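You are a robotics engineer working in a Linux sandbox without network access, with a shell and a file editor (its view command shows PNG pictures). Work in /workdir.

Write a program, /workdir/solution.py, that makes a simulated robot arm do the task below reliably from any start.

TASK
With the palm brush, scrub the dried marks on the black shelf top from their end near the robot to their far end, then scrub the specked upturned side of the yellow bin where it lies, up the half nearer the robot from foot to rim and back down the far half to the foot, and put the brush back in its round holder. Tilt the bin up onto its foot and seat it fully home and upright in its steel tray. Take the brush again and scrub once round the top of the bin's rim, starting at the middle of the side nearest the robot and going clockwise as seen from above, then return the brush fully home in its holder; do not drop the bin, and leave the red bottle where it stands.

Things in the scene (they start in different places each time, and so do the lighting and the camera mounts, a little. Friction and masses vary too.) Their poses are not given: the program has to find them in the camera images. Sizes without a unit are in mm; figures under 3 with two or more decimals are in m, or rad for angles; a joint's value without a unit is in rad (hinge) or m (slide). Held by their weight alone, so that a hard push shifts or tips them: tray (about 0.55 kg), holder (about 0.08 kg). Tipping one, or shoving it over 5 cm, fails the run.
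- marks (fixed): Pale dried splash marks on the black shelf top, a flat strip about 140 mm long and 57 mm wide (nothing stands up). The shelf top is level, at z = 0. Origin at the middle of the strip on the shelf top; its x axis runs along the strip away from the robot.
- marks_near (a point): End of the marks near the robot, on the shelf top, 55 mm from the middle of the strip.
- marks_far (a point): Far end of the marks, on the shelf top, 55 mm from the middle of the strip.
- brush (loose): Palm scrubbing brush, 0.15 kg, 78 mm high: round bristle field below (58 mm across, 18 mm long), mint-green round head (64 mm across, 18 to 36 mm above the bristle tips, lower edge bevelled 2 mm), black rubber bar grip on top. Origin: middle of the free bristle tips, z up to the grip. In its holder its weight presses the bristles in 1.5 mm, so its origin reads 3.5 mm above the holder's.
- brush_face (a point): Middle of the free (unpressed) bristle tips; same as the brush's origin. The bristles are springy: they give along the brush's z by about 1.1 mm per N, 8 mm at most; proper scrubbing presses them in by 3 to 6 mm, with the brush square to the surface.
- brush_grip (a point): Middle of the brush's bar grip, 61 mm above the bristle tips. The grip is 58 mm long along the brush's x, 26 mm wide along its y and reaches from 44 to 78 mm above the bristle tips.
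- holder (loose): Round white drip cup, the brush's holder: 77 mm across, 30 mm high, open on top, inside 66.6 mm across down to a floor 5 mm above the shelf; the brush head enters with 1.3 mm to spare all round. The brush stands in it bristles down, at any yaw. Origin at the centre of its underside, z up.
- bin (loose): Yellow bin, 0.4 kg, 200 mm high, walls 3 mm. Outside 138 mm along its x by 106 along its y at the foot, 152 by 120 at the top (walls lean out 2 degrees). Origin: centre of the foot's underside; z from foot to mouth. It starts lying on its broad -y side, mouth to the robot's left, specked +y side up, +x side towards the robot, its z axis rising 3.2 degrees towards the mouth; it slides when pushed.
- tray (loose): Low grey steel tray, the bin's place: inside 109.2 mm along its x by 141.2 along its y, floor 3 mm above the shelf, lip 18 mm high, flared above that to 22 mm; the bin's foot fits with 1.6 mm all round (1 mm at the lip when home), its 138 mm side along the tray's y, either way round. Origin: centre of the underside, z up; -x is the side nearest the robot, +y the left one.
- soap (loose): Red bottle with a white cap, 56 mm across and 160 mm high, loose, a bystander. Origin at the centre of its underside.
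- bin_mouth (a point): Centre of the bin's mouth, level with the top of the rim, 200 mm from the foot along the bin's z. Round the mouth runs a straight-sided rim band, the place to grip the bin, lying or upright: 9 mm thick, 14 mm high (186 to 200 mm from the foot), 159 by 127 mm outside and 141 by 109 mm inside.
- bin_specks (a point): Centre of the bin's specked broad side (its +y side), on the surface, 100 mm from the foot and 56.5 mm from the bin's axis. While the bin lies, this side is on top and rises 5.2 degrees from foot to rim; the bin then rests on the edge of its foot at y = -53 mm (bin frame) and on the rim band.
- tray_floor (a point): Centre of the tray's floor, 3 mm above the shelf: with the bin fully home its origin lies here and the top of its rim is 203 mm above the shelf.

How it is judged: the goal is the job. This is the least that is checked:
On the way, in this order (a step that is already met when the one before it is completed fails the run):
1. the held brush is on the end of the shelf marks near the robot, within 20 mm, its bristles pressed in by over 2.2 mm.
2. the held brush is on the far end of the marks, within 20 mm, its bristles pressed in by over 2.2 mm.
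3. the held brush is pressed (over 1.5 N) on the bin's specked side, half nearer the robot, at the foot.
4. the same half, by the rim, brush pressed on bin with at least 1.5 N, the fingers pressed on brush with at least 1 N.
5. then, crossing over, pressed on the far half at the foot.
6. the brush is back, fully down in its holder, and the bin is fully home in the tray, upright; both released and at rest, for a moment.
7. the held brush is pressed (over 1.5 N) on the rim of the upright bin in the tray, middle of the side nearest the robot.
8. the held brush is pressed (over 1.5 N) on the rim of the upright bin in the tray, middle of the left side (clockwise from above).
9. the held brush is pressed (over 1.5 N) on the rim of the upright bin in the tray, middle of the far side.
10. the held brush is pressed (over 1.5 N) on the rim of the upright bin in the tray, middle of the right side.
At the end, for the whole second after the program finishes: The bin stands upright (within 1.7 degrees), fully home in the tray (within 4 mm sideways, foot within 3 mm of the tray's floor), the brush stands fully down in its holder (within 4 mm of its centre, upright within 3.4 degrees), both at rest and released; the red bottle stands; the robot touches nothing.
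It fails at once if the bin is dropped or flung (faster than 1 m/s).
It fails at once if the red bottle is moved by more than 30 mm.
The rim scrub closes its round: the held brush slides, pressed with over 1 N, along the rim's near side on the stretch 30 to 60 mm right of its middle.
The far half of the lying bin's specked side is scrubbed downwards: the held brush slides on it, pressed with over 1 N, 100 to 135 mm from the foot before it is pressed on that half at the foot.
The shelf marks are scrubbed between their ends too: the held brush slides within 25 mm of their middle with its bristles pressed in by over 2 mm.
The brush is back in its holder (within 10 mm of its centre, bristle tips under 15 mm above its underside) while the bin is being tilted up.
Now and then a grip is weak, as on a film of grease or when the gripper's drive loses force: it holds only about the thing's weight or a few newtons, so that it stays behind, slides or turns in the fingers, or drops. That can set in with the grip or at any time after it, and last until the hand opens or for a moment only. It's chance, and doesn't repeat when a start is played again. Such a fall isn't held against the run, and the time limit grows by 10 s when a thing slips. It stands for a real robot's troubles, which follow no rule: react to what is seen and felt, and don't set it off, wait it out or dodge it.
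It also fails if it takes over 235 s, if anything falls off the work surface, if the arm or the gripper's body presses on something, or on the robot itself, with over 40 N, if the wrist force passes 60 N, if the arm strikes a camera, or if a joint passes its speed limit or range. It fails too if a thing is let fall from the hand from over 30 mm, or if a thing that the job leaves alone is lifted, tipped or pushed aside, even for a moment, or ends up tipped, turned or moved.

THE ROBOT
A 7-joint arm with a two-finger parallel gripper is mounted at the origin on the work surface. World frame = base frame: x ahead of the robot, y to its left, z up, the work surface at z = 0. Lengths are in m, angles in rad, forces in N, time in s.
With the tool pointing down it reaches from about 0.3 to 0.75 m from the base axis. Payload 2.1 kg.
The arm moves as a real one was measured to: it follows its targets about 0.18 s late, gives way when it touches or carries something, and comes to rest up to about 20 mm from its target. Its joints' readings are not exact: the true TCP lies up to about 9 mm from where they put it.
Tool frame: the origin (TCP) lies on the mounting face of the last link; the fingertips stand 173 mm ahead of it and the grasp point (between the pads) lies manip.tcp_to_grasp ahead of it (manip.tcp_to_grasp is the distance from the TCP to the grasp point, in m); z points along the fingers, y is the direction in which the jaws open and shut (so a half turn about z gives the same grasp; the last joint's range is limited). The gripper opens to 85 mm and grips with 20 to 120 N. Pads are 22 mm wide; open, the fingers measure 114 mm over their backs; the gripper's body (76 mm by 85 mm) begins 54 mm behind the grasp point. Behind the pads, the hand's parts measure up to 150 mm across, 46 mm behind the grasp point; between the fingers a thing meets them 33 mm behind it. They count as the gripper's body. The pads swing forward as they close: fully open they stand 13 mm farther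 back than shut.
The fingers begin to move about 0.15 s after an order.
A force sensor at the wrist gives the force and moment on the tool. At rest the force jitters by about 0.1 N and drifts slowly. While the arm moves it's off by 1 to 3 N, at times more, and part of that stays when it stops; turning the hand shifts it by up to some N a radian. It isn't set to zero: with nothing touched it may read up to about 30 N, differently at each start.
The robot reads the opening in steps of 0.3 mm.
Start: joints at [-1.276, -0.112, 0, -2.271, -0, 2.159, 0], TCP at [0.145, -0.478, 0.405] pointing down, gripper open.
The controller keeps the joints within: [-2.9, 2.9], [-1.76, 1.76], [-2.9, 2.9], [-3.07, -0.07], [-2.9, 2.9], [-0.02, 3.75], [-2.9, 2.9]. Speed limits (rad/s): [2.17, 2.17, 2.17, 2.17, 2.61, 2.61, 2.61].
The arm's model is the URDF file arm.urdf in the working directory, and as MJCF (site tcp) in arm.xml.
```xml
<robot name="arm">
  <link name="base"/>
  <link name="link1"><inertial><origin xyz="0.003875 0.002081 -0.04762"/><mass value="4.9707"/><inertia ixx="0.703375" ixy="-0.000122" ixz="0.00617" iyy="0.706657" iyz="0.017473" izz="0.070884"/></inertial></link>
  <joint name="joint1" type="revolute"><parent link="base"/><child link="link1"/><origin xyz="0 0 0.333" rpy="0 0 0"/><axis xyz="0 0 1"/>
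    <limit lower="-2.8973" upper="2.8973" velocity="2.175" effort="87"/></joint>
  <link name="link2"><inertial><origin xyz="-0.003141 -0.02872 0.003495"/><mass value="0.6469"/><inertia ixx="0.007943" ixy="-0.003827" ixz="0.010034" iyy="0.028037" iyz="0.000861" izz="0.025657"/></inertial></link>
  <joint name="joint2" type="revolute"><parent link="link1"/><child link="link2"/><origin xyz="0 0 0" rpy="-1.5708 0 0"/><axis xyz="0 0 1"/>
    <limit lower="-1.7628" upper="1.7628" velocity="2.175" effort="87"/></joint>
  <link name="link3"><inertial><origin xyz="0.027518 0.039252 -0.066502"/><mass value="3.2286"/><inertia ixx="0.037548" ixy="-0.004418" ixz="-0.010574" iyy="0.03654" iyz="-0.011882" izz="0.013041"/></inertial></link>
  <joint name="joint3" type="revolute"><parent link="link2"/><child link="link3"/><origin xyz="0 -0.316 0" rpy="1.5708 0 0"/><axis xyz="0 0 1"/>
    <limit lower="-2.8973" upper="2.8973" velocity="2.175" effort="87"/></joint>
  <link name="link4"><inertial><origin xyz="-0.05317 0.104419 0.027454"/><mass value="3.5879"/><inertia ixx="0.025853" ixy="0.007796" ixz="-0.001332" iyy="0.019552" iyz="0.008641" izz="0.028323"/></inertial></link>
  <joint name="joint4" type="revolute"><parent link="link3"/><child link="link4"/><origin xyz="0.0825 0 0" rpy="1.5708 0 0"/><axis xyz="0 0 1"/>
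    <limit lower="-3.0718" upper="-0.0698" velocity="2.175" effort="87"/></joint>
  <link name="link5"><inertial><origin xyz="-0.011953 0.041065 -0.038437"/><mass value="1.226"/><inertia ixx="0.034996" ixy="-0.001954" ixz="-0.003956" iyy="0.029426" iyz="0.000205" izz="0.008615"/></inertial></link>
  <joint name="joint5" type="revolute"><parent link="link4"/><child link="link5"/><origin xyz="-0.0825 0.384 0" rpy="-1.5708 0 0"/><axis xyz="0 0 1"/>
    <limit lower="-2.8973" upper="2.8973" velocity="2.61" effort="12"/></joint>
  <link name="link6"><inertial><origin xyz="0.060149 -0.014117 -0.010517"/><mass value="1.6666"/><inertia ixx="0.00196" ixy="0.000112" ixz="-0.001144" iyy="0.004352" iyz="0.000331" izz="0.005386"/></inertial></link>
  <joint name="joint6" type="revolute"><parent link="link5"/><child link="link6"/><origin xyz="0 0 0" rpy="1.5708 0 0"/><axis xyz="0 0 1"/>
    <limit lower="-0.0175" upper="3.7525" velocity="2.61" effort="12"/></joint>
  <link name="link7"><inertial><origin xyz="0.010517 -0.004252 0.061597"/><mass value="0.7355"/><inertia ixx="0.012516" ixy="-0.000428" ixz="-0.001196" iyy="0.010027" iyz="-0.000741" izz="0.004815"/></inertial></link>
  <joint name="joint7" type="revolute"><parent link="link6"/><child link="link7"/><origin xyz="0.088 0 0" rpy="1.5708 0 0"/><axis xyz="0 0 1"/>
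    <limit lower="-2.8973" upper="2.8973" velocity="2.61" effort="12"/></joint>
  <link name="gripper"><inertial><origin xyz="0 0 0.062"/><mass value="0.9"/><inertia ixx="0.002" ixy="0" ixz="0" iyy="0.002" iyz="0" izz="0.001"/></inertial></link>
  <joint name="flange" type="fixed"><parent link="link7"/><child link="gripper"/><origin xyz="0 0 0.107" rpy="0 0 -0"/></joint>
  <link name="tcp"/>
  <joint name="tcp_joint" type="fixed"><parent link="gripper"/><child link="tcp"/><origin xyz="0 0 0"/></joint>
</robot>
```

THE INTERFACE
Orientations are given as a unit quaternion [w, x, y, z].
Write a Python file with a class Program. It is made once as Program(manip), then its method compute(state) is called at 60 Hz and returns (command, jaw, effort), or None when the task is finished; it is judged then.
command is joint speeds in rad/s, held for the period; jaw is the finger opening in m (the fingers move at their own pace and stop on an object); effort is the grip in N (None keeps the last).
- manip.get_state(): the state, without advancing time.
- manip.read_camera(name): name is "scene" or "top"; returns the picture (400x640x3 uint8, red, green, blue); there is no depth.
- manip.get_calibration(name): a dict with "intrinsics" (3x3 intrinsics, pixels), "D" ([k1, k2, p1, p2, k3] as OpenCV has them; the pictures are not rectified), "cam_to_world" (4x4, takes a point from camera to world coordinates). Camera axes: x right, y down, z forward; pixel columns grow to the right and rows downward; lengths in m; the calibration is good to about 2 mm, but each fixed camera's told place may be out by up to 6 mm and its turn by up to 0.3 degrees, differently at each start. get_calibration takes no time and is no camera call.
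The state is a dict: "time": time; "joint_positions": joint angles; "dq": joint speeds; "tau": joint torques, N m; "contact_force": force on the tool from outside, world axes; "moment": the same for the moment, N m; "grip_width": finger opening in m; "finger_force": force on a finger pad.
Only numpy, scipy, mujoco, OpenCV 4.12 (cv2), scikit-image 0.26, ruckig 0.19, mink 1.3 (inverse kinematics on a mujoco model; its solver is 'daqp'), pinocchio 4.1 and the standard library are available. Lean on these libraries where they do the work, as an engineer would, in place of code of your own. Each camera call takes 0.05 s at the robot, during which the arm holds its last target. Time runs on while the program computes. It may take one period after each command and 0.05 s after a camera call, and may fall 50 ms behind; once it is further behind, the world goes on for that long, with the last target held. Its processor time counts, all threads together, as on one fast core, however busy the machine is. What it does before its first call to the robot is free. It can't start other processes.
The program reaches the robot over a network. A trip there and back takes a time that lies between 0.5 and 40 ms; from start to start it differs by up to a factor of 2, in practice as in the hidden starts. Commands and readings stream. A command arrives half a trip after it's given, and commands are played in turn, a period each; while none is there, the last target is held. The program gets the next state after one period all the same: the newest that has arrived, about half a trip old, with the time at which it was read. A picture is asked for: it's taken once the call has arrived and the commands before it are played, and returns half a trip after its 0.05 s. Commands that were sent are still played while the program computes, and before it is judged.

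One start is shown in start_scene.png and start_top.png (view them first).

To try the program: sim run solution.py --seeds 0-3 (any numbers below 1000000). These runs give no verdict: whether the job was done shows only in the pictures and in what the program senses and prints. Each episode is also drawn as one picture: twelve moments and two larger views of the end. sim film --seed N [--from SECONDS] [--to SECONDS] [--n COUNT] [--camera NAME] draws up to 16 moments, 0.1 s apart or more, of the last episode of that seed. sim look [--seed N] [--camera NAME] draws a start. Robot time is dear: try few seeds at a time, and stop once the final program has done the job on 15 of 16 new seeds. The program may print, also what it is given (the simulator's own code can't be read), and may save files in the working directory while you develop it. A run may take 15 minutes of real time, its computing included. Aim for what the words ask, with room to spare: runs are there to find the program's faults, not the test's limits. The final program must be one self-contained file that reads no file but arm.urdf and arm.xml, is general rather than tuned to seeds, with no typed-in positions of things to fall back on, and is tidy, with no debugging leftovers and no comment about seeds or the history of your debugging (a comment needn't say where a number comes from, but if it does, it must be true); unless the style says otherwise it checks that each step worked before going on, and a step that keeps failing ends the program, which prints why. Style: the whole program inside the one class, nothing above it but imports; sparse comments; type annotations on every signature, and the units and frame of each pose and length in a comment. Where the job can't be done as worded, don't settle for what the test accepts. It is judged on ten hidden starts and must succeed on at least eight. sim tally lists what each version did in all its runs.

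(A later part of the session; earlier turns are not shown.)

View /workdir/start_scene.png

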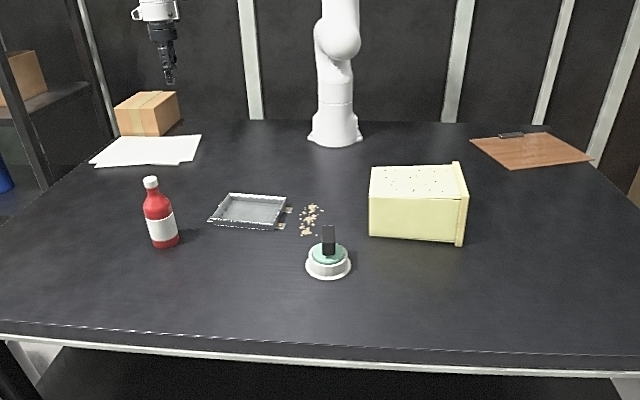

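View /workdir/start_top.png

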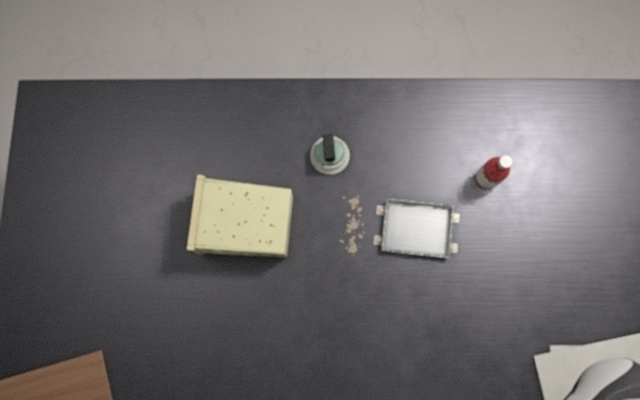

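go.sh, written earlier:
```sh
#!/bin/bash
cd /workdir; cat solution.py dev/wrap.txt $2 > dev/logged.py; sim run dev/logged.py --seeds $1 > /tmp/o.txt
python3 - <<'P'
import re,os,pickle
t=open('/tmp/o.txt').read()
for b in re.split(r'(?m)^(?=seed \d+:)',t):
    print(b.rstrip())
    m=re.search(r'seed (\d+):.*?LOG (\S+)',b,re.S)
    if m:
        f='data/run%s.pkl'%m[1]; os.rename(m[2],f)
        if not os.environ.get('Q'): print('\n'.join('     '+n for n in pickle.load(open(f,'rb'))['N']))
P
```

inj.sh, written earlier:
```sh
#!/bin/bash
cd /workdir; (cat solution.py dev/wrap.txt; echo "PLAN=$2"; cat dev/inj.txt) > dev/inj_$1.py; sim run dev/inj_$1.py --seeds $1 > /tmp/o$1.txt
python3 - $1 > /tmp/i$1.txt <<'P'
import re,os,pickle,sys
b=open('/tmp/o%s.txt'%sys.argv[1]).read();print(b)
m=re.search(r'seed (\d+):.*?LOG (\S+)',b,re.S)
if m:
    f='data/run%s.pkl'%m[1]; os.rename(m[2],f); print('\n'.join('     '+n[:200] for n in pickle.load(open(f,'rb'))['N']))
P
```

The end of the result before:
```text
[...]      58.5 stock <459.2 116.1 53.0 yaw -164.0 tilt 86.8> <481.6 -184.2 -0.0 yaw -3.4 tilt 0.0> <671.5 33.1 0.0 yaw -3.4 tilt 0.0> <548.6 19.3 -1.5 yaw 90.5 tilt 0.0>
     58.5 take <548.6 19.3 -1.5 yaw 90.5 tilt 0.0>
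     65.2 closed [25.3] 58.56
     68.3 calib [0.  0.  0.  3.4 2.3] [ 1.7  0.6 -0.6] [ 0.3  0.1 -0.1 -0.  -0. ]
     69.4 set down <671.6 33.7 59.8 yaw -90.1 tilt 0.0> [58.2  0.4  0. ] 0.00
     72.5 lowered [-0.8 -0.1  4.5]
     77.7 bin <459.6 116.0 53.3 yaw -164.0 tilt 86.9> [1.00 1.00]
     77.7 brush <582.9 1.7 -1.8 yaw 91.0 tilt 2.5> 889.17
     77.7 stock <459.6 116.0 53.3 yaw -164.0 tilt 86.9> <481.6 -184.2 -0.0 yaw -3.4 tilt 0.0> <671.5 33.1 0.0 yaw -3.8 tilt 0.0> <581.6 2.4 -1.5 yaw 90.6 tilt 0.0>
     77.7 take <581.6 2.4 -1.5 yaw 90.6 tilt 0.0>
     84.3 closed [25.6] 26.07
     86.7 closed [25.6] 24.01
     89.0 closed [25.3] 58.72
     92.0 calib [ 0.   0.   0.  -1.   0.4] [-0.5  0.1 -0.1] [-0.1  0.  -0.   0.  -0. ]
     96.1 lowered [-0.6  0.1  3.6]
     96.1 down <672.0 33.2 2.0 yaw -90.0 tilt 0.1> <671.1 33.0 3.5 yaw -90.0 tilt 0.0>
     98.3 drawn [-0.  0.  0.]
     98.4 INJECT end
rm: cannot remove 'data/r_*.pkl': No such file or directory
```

```bash
cd /workdir && wc -l solution.py && sed -n 1,420p solution.py
```

```bash
cd /workdir && sed -n 420,800p solution.py
```

```bash
cd /workdir && sed -n 800,1200p solution.py; cat dev/wrap.txt dev/go.sh dev/inj.sh; sim tally
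```

```text
1125 solution.py
from collections import deque
from itertools import product
from typing import Any, Callable, Generator, Optional, Sequence

import cv2
import mink
import mujoco
import numpy as np
from numpy.typing import ArrayLike
from ruckig import InputParameter, Ruckig, Trajectory
from scipy.ndimage import gaussian_filter1d
from scipy.optimize import least_squares
from scipy.spatial.transform import Rotation


class Program:
    """Scrubs the shelf marks and the bin, and seats the bin in its tray.

    Units are m, rad, N and s throughout. A pose is a 4x4 matrix from a thing's own frame, as the task
    defines it, to the world frame, and points are in the world frame, unless a comment says otherwise.
    "Hand" is the tool frame moved out to the grasp point. Steps are generators that yield once a period.
    """

    Steps = Generator[None, None, Any]
    Views = dict[str, dict[str, np.ndarray]]  # camera -> colour channel -> picture
    Parts = list[tuple[np.ndarray, Optional[str]]]  # convex part (corners, m, own frame) and the channel it is bright in

    class Trouble(Exception):
        """A step went wrong and may be tried again."""

    DT = 1 / 60  # s
    TRIES = 4
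    LAG = 6  # periods from a command to the reading that shows it
    # The arm's servo, fitted to its torque readings: (per joint, at the TCP), in SI units.
    STIFFNESS = np.array([40, 30, 50, 25, 35, 25, 10.0]), np.repeat([400, 15.0], 3)
    DAMPING = np.array([4, 6, 5, 5, 3, 2, 1.0]), np.repeat([37, 2.0], 3)
    FRICTION = np.array([0.75, 1.15, 0.75, 0.95, 0.6, 0.58, 0.49])  # N m

    GIVE = 0.0011  # m/N, bristles
    BRUSH_HOME = 0.0035  # m, brush origin above the holder's
    BRUSH_GRIP = 0.065  # m, grasp point above the bristle tips
    SHOW = 0.06  # m, height of the bristle tips while the held brush is looked at over its holder
    WORK_YAW = -np.pi / 2  # rad, world: the bar lies across the scene camera's view, where a slip shows
    WEIGHT = {"brush": 1.5, "bin": 3.9}  # N
    WIDTH = {"brush": 0.026, "bin": 0.009}  # m, between the pads
    EFFORT = {"brush": 60.0, "bin": 100.0}  # N
    FOOT = (0.069, 0.053)  # m, half sizes along the bin's x and y
    RIM = (0.075, 0.059)  # m, the same to the middle of the rim band
    # How far a fit may stray from its guess: x, y, z (m) and turns about them (rad), world axes.
    SLIDING = (0.02, 0.02, 1e-5, 1e-5, 1e-5, 0.1)
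    HANGING = (0.005, 0.005, 0.003, 0.05, 0.05, 0.02)
    FREE = (0.01, 0.01, 0.01, 0.1, 0.1, 0.1)

    def __init__(self, manip: Any) -> None:
        self.manip = manip
        self.model = mujoco.MjModel.from_xml_path("arm.xml")
        self.data = mujoco.MjData(self.model)
        self.config = mink.Configuration(self.model)
        self.reach = mink.FrameTask("tcp", "site", 1.0, 0.3)
        self.posture = mink.PostureTask(self.model, [1e-3, 1e-3, 4e-3, 1e-3, 1e-3, 1e-3, 3e-4], gain=0.03)
        self.posture.set_target(np.array([0, 0, 0, -2, 0, 2, 0.0]))
        self.limits = [mink.ConfigurationLimit(self.model, min_distance_from_limits=0.1),
                       mink.VelocityLimit(self.model, {f"joint{i}": 0.2 for i in range(1, 8)})]

        # Shapes as the cameras see them, m, each in its thing's frame.
        box, disc = self.box, self.disc
        walls = np.vstack([box(0.134, 0.106, 0), box(0.138, 0.102, 0), box(0.151, 0.112, 0.186), box(0.144, 0.119, 0.186)])
        self.bin_parts = [(walls, "bin"), (box(0.159, 0.127, 0.186, 0.2), "bin")]
        self.holder_parts = [(disc(0.0465, 0, 0.002), "light"), (disc(0.0385, 0.002, 0.03), None)]
        self.tray_parts = [(box(0.1225, 0.1545, 0.0202), "light")]
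        self.brush_parts = [(disc(0.029, 0.001, 0.018), None), (disc(0.032, 0.019, 0.035), "mint"),
                            (box(0.056, 0.024, 0.044, 0.077), "dark")]
        self.held_parts = self.brush_parts + [(box(0.026, 0.06, 0.044, 0.09), None), (box(0.08, 0.04, 0.058, 0.1), None)]

        self.lenses = {cam: manip.get_calibration(cam) for cam in ("top", "scene")}
        self.eyes = {cam: np.array(lens["cam_to_world"]) for cam, lens in self.lenses.items()}
        self.grasp = self.pose((0, 0, manip.tcp_to_grasp))  # hand in the tool frame
        self.state = manip.get_state()
        self.q = np.array(self.state["joint_positions"])  # rad, where the joints should be
        self.sent = self.q.copy()  # rad, the servo's target
        self.speed = np.zeros(7)
        self.history = deque([self.q] * (self.LAG + 1), self.LAG + 1)
        self.wrenches: deque[np.ndarray] = deque(maxlen=18)  # N and N m about the TCP, world axes
        self.idle_force = np.array(self.state["contact_force"])
        self.bias = np.array([-0.45, -1.3, -0.35, 1.15, 0, 0, 0])  # N m, learnt further while moving
        self.struck = -np.inf  # s, when the hand last ran into something
        self.yielding = False
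        self.load = np.zeros(3)  # N, world: force the hand is expected to exert
        self.offset = np.zeros(3)  # m, world: from where the joints put the hand to where the cameras see it
        self.jaw, self.effort = 0.085, 20.0
        self.held: Optional[str] = None
        self.held_width = 0.0  # m
        self.firm = False
        self.in_hand = np.eye(4)  # the held thing in the hand frame
        self.bin = self.brush = self.holder = self.marks = np.eye(4)
        self.tray: Optional[np.ndarray] = None
        self.bottle = np.zeros(3)
        self.side_press = 3.5  # N
        self.job = self.run()

    def compute(self, state: dict[str, Any]) -> Optional[tuple[np.ndarray, float, float]]:
        self.state = state
        self.wrenches.append(np.r_[state["contact_force"], state["moment"]])
        alarm = self.watch()
        try:
            if alarm:
                self.job.throw(self.Trouble(alarm))
            else:
                next(self.job)
        except StopIteration:
            return None
        except self.Trouble as trouble:
            print(f"Stopped: {trouble}")
            return None
        return self.track(), self.jaw, self.effort

    def watch(self) -> Optional[str]:
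        if self.held and self.state["grip_width"] < self.held_width - 0.004:
            name, self.held, self.load = self.held, None, np.zeros(3)
            return f"the {name} left the fingers"
        if self.held and self.firm and self.grip_is_weak():
            self.firm = False
            return f"the grip on the {self.held} went weak"
        if self.state["time"] > self.struck + 1 and np.linalg.norm(self.force(4) - self.idle_force) > 25:
            self.struck = self.state["time"]
            self.q, self.speed = np.array(self.state["joint_positions"]), np.zeros(7)
            self.history.extend([self.q] * (self.LAG + 1))
            return "the hand ran into something"
        return None

    def grip_is_weak(self) -> bool:
        return self.state["finger_force"] < 0.85 * self.effort

    def note(self, *a: Any) -> None:
        pass

    # ---- The job

    def run(self) -> Steps:
        self.survey()
        for step in (self.scrub_marks, self.scrub_side, self.stow_brush, self.seat_bin, self.scrub_rim,
                     self.leave_rim, self.stow_brush, self.finish):
            yield from self.insist(step)
        print("Done: the bin is home in its tray and the brush is in its holder.")

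    def insist(self, step: Callable[[], Steps]) -> Steps:
        for attempt in range(self.TRIES):
            try:
                if attempt:
                    yield from self.let_go()
                    yield from self.take_stock()
                yield from step()
                return
            except self.Trouble as trouble:
                reason = f"{step.__name__}: {trouble}"
                print(f"{self.state['time']:.1f} s, {reason}")
        yield from self.let_go()
        raise self.Trouble(f"{self.TRIES} tries failed, the last in {reason}")

    def scrub_marks(self) -> Steps:
        yield from self.take_brush()
        # m, marks frame: the stroke edges sideways if the brush would otherwise graze the tray
        stroke = np.linspace((-0.057, 0, 0), (0.057, 0, 0), 12)
        aside = max(np.linspace(-0.01, 0.01, 11), key=lambda y: min(
            self.room(self.apply(self.marks, stroke + (0, y, 0)), ["tray"]).min(), 0.038) - 0.1 * abs(y))
        yield from self.scrub(self.marks, [(-0.057, aside), (0.057, aside)], 4.0, self.WORK_YAW)

    def scrub_side(self) -> Steps:
        yield from self.take_brush()
        before, press = self.bin, self.side_press
        # m, frame of the upturned side: x towards the robot, -y from the foot to the rim
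        path = [(0.035, -0.025), (0.035, -0.152), (-0.035, -0.152), (-0.035, -0.025)]
        yield from self.scrub(self.upturned_side(), path, press, self.WORK_YAW)
        self.bin = self.refit(self.look(["scene"]), self.bin_parts, self.bin, self.SLIDING, (12, 7, 3, 2))[0]
        self.note("bin after", self.bin, before)
        if np.linalg.norm(self.apply(self.bin - before, self.bin_parts[0][0]), axis=1).max() > 0.012:
            self.side_press = 2.9
            raise self.Trouble("the bin slid under the brush")

    def scrub_rim(self) -> Steps:
        yield from self.seat_bin()
        yield from self.take_brush()
        rim, yaw, way_in = self.rim_plan()
        for hand in way_in:
            yield from self.carry(hand)
        y, x = self.RIM
        yield from self.scrub(rim, [(-x, 0), (-x, y), (x, y), (x, -y), (-x, -y), (-x, 0.005)], 3.6, yaw)

    def leave_rim(self) -> Steps:
        if self.held:
            outside, beside = self.rim_plan()[2][::-1]
            yield from self.lift(0.008)
            yield from self.glide(outside, 0.1)
            yield from self.carry(beside)

    def rim_plan(self) -> tuple[np.ndarray, float, list[np.ndarray]]:
        """The rim's frame (x away from the robot, y to its left), the brush's world yaw, and hand poses leading to it."""
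        rim = self.pose(self.apply(self.bin, (0, 0, 0.2)), (0, 0, self.yaw(self.bin) % np.pi - np.pi / 2))
        y, x = self.RIM
        # Held at 45 degrees to the rim, the brush cannot topple out from between the pads.
        yaw = self.yaw(rim) - np.pi / 4
        # It rises beside the bin and comes in from outside, not over the mouth (m, rim frame).
        way_in = (-x - 0.04, y + 0.1, 0.05 - rim[2, 3]), (-x - 0.012, 0, 0.016)
        return rim, yaw, [self.placing(rim, point, yaw) for point in way_in]

    def finish(self) -> Steps:
        yield from self.take_stock()
        if not (self.brush_is_home() and self.bin_is_home()):
            yield from self.stow_brush()
            yield from self.seat_bin()
            raise self.Trouble("something had to be put back in its place")

    # ---- The brush

    def take_brush(self) -> Steps:
        if self.held == "brush":
            return
        if self.support(self.brush) is None:
            yield from self.right_brush()
        from_holder = self.brush_is_home()
        grips = [self.brush @ self.down((0, 0, self.BRUSH_GRIP), turn) for turn in (0, np.pi)]
        grip = max(grips, key=lambda T: np.cos(self.yaw(T) - self.WORK_YAW - 0.4))
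        self.note("take", self.brush)
        yield from self.pick("brush", grip, 0.07)
        hand = self.hand()
        self.in_hand = self.down((0, 0, (np.linalg.inv(hand) @ self.brush)[2, 3]), 0)
        # Each sighting (m, world x and y) is the arm's offset plus the brush's place along the pads.
        rows, misses = [0.15 * np.eye(3)], [np.zeros(3)]
        if from_holder:
            self.track_holder(self.look(["scene"]), self.holder)
            rows.append(np.c_[np.eye(2), hand[:2, 0]])
            misses.append((self.holder - hand @ self.in_hand)[:2, 3])
        yield from self.lift(self.SHOW - self.BRUSH_HOME if from_holder else 0.01)
        yield from self.carry(self.placing(self.holder, (0, 0, self.SHOW), self.WORK_YAW))
        yield from self.settle()
        rows.append(2 * np.c_[np.eye(2), self.hand()[:2, 0]])
        misses.append(2 * self.sight_brush(self.look(["scene"]), 0.018))
        rows, misses = np.vstack(rows), np.concatenate(misses)
        x = np.linalg.lstsq(rows, misses, rcond=None)[0]
        self.note("calib", misses, x, rows @ x - misses)
        if abs(rows @ x - misses)[3:].max() > 0.004:
            raise self.Trouble("the brush slid in the fingers as it was lifted")
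        self.offset[:2] += x[:2]
        self.in_hand[0, 3] = x[2]

    def sight_brush(self, views: Views, allowed: float) -> np.ndarray:
        """How far (m, world x and y) the held brush is from where it should be.

        It has slipped if it is turned, or is off by more than allowed (m) across the line of sight.
        """
        hand = self.hand()
        expected = hand @ self.in_hand
        head = self.pose((0, 0, 0.03))

        def place(x: np.ndarray) -> np.ndarray:
            return self.pose((x[0], x[1], 0)) @ expected @ head @ self.pose(turn=(0, x[2], 0)) @ np.linalg.inv(head)

        x, (share,) = self.fit(views, [(self.held_parts, place)], (0.01, 0.01, 0.2), (8, 5, 3, 2))
        self.note("held", x, share)
        sight = expected[:3, 3] - self.eyes["scene"][:3, 3]
        across = np.linalg.norm(np.cross((*x[:2], 0), sight)) / np.linalg.norm(sight)
        if share < 0.5 or across > allowed or abs(x[2]) > 0.1:
            raise self.Trouble("the brush has slipped in the fingers")
        return x[:2]

    def scrub(self, surface: np.ndarray, corners: Sequence[tuple[float, float]], press: float, yaw: float) -> Steps:
        """Slides the brush through corners (m, in the surface's frame, whose z is its normal), pressed with press N."""
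        normal, depth = surface[:3, 2], press * self.GIVE
        yield from self.carry(self.placing(surface, (*corners[0], 0.016), yaw))
        yield from self.settle()
        zero = self.force(18)

        def felt(count: int = 6) -> float:
            return (self.force(count) - zero) @ normal

        yield from self.glide(self.placing(surface, (*corners[0], -0.012), yaw), 0.014, lambda: felt() > 1.5)
        yield from self.wait(0.25)
        found = (np.linalg.inv(surface) @ self.hand() @ self.in_hand)[2, 3] + felt() * self.GIVE
        self.note("touch", np.array([found]), felt())
        if felt() < 0.8 or abs(found) > 0.005:
            raise self.Trouble("the brush did not meet the surface where it should")
        self.load = self.load - press * normal
        yield from self.glide(self.placing(surface, (*corners[0], found - depth), yaw), 0.02)
        yield from self.wait(0.4)
        points = []
        for a, b in zip(np.array(corners[:-1]), np.array(corners[1:])):
            points += [a + u * (b - a) for u in self.ramp(np.linalg.norm(b - a) / 0.045, 0.4)]
        trim = 0.0  # m, along the normal
        log = []
        for point in points + points[-1:] * 20:
            trim += (felt() - press) * self.GIVE * 0.8 * self.DT
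            if abs(trim) > 0.004 or not 1.6 < felt(18) < 7:
                raise self.Trouble("the brush lost its even pressure")
            yield from self.step(self.placing(surface, (*point, found - depth + trim), yaw))
            log.append((felt(18), trim * 1e3, ((np.linalg.inv(surface) @ self.hand() @ self.in_hand)[2, 3] - found) * 1e3))
        self.note("scrubbed", np.percentile(log, [0, 50, 100], axis=0).T.ravel() / 1e3)
        self.sight_brush(self.look(["scene"]), 0.009)

    def stow_brush(self) -> Steps:
        if self.held is None and self.brush_is_home():
            return
        yield from self.take_brush()
        yield from self.carry(self.placing(self.holder, (0, 0, self.SHOW), self.WORK_YAW))
        yield from self.settle()
        views = self.look(["scene"])
        self.track_holder(views, self.holder)
        self.offset[:2] += 0.5 * self.sight_brush(views, 0.003)
        home = self.pose(self.holder[:3, 3] + (0, 0, self.BRUSH_HOME), (0, 0, self.WORK_YAW))
        yield from self.insert(home, 0.033, (0.031, 0.031))
        yield from self.release(0.06)
        self.brush = home

    def right_brush(self) -> Steps:
        """Picks up a brush that lies or leans, and stands it on the shelf."""
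        if self.room(self.brush[:3, 3], ["bin"]) < 0.001 and self.bin[2, 2] > 0.9:
            raise self.Trouble("the brush has fallen into the bin, where the hand does not fit")
        options = []
        for turn, lean in product(range(4), np.radians(np.arange(-75, 76, 15))):
            grip = self.brush @ self.down((0, 0, 0.066), turn * np.pi / 2) @ self.pose(turn=(0, lean, 0))
            tips = self.apply(grip, self.box(0.022, (0.075, 0.1)[turn % 2], 0.016))  # m, hand frame
            grip[2, 3] += max(0.006 - tips[:, 2].min(), 0)
            tilt = np.arccos(-grip[2, 2])
            crowded = self.room(self.apply(grip, self.box(0.07, 0.13, -0.05, -0.15)), ["bin", "bottle"]).min() < 0.01
            if tilt < 1 and not crowded and self.reachable([grip, grip @ self.pose((0, 0, -0.06))]):
                options.append((tilt**2 + lean**2 + 4 * abs(grip[2, 1]) + 0.2 * (turn % 2), turn, grip))
        if not options:
            raise self.Trouble("the fallen brush cannot be reached")
        _, turn, grip = min(options, key=lambda option: option[0])
        self.note("right", self.brush, turn, grip)
        yield from self.pick("brush", grip, (0.06, 0.085)[turn % 2], (0.026, 0.058)[turn % 2])
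        self.in_hand = np.linalg.inv(self.hand()) @ self.brush
        yield from self.lift(0.07)
        spot = self.free_spot(self.brush[:3, 3], 0.07)
        yield from self.carry(self.pose((*(spot - self.aim()[:3, 3])[:2], 0)) @ self.aim())
        goals = [self.pose(spot + (0, 0, 0.04), (0, 0, yaw)) @ np.linalg.inv(self.in_hand) for yaw in np.arange(12) * np.pi / 6]
        for goal in sorted(goals, key=lambda T: -np.trace(T[:3, :3].T @ self.aim()[:3, :3])):
            poses = [self.between(self.aim(), goal, u) for u in (0, 0.3, 0.6, 1)] + [self.pose((0, 0, -0.04)) @ goal]
            if self.reachable(poses, self.q):
                yield from self.glide(goal)
                break
        yield from self.let_go()
        yield from self.take_stock()
        if self.support(self.brush) is None:
            raise self.Trouble("the brush did not stay upright")

    # ---- The bin

    def seat_bin(self) -> Steps:
        if self.bin_is_home():
            return
        yield from self.stow_brush()
        if self.bin[2, 2] < 0.7:
            yield from self.stand_bin()
        goal = max((self.tray @ self.pose(turn=(0, 0, turn)) for turn in (np.pi / 2, -np.pi / 2)),
                   key=lambda T: np.cos(self.yaw(T) - self.yaw(self.bin)))
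        # The broad side that will face the robot is gripped, which leaves the rest in the cameras' view.
        side = 1 if goal[:2, 1] @ goal[:2, 3] < 0 else 3
        grips = sorted((self.rim_grip(side, 0, flip) for flip in (0, np.pi)),
                       key=lambda grip: -np.cos(self.yaw(self.bin @ grip)) - np.cos(self.yaw(goal @ grip)))
        yield from self.pick("bin", self.bin @ grips[0], 0.05)
        self.in_hand = np.linalg.inv(self.hand()) @ self.bin
        self.sight_bin((0.01, 0.01, 0.002, 0.02, 0.02, 0.05))
        yield from self.lift(0.036)
        start = self.aim() @ self.in_hand
        hover = self.pose((0, 0, 0.036)) @ goal
        # The way bends towards the robot, clear of the holder, and the turn ends short of the bottle.
        distance = np.linalg.norm((hover - start)[:3, 3])
        bend = -0.5 * distance * goal[:3, 3] / np.linalg.norm(goal[:3, 3])
        for u in self.ramp(max(distance / 0.12, 0.8), 0.7):
            T = self.between(start, hover, 1 - (1 - u) ** 1.5)
            T[:3, 3] = (start + u * (hover - start))[:3, 3] + bend * u * (1 - u)
            yield from self.step(T @ np.linalg.inv(self.in_hand))
        for _ in range(2):
            yield from self.settle()
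            self.sight_bin(self.HANGING)
            yield from self.glide(self.pose((0, 0, 0.031)) @ goal @ np.linalg.inv(self.in_hand), 0.05)
        yield from self.insert(self.pose((0, 0, 0.003)) @ goal, 0.028, self.FOOT)
        yield from self.release(0.04)
        yield from self.take_stock()
        if not self.bin_is_home():
            raise self.Trouble("the bin is not home in its tray")

    def sight_bin(self, spread: ArrayLike) -> None:
        hand = self.hand()
        x, shares = self.fit(self.look(), [(self.bin_parts, lambda x: self.nudge(hand, x) @ self.in_hand)], spread, (10, 5, 3, 2))
        self.note("held bin", x, shares)
        if shares[1] < 0.5 or np.linalg.norm(x[3:]) > 0.2:
            raise self.Trouble("the bin has slipped in the fingers")
        self.bin = self.nudge(hand, x) @ self.in_hand
        self.in_hand = np.linalg.inv(hand) @ self.bin

    def stand_bin(self) -> Steps:
        """Grips an upright side of the rim and tilts the bin up about the foot edge it lies on."""
        under = min(range(4), key=lambda side: (self.bin @ self.pose(turn=(0, 0, side * np.pi / 2)))[2, 0])
        edge = self.pose(turn=(0, 0, under * np.pi / 2)) @ self.pose((self.FOOT[under % 2], 0, 0))  # bin frame
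        lying, angle = self.bin, np.arccos(self.bin[2, 2])

        def pivoted(u: float) -> np.ndarray:
            return lying @ edge @ self.pose(turn=(0, -u * angle, 0)) @ np.linalg.inv(edge)

        # If something stands where the foot would come down, the bin is drawn back (m, world) as it rises.
        footprint = self.apply(pivoted(1), list(product(*(np.linspace(-h, h, 9) for h in self.RIM), [0])))
        ways = [way * (1, 1, 0) / np.linalg.norm(way[:2]) for way in (lying[:3, 2], -lying[:3, 3])]
        drawn = max((way * length for way in ways for length in np.linspace(0, 0.14, 8)), key=lambda shift: min(
            self.room(footprint + shift, ["holder", "tray", "bottle"]).min(), 0.01) - 0.01 * np.linalg.norm(shift))
        self.note("drawn", drawn)

        def tilted(u: float) -> np.ndarray:
            return self.pose(drawn * (1 - (1 - u) ** 3)) @ pivoted(u)

        options = [self.rim_grip((under + way) % 4, -way * lean, flip)
                   for lean in np.radians((32, 40, 22)) for way in (1, -1) for flip in (0, np.pi)]
        options.sort(key=lambda grip: (round(np.linalg.norm((lying @ grip)[:2, 3]), 3), abs(self.seed(lying @ grip)[6]) > np.pi / 2))
        back = self.pose((0, 0, -0.07))
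        grip = next((g for g in options if self.reachable(
            [self.overhead(lying @ g @ back), lying @ g @ back, *(tilted(u) @ g for u in np.linspace(0, 1, 7)),
             tilted(1) @ g @ back])), None)
        if grip is None:
            raise self.Trouble("the lying bin's rim cannot be reached")
        yield from self.pick("bin", lying @ grip, 0.05)
```

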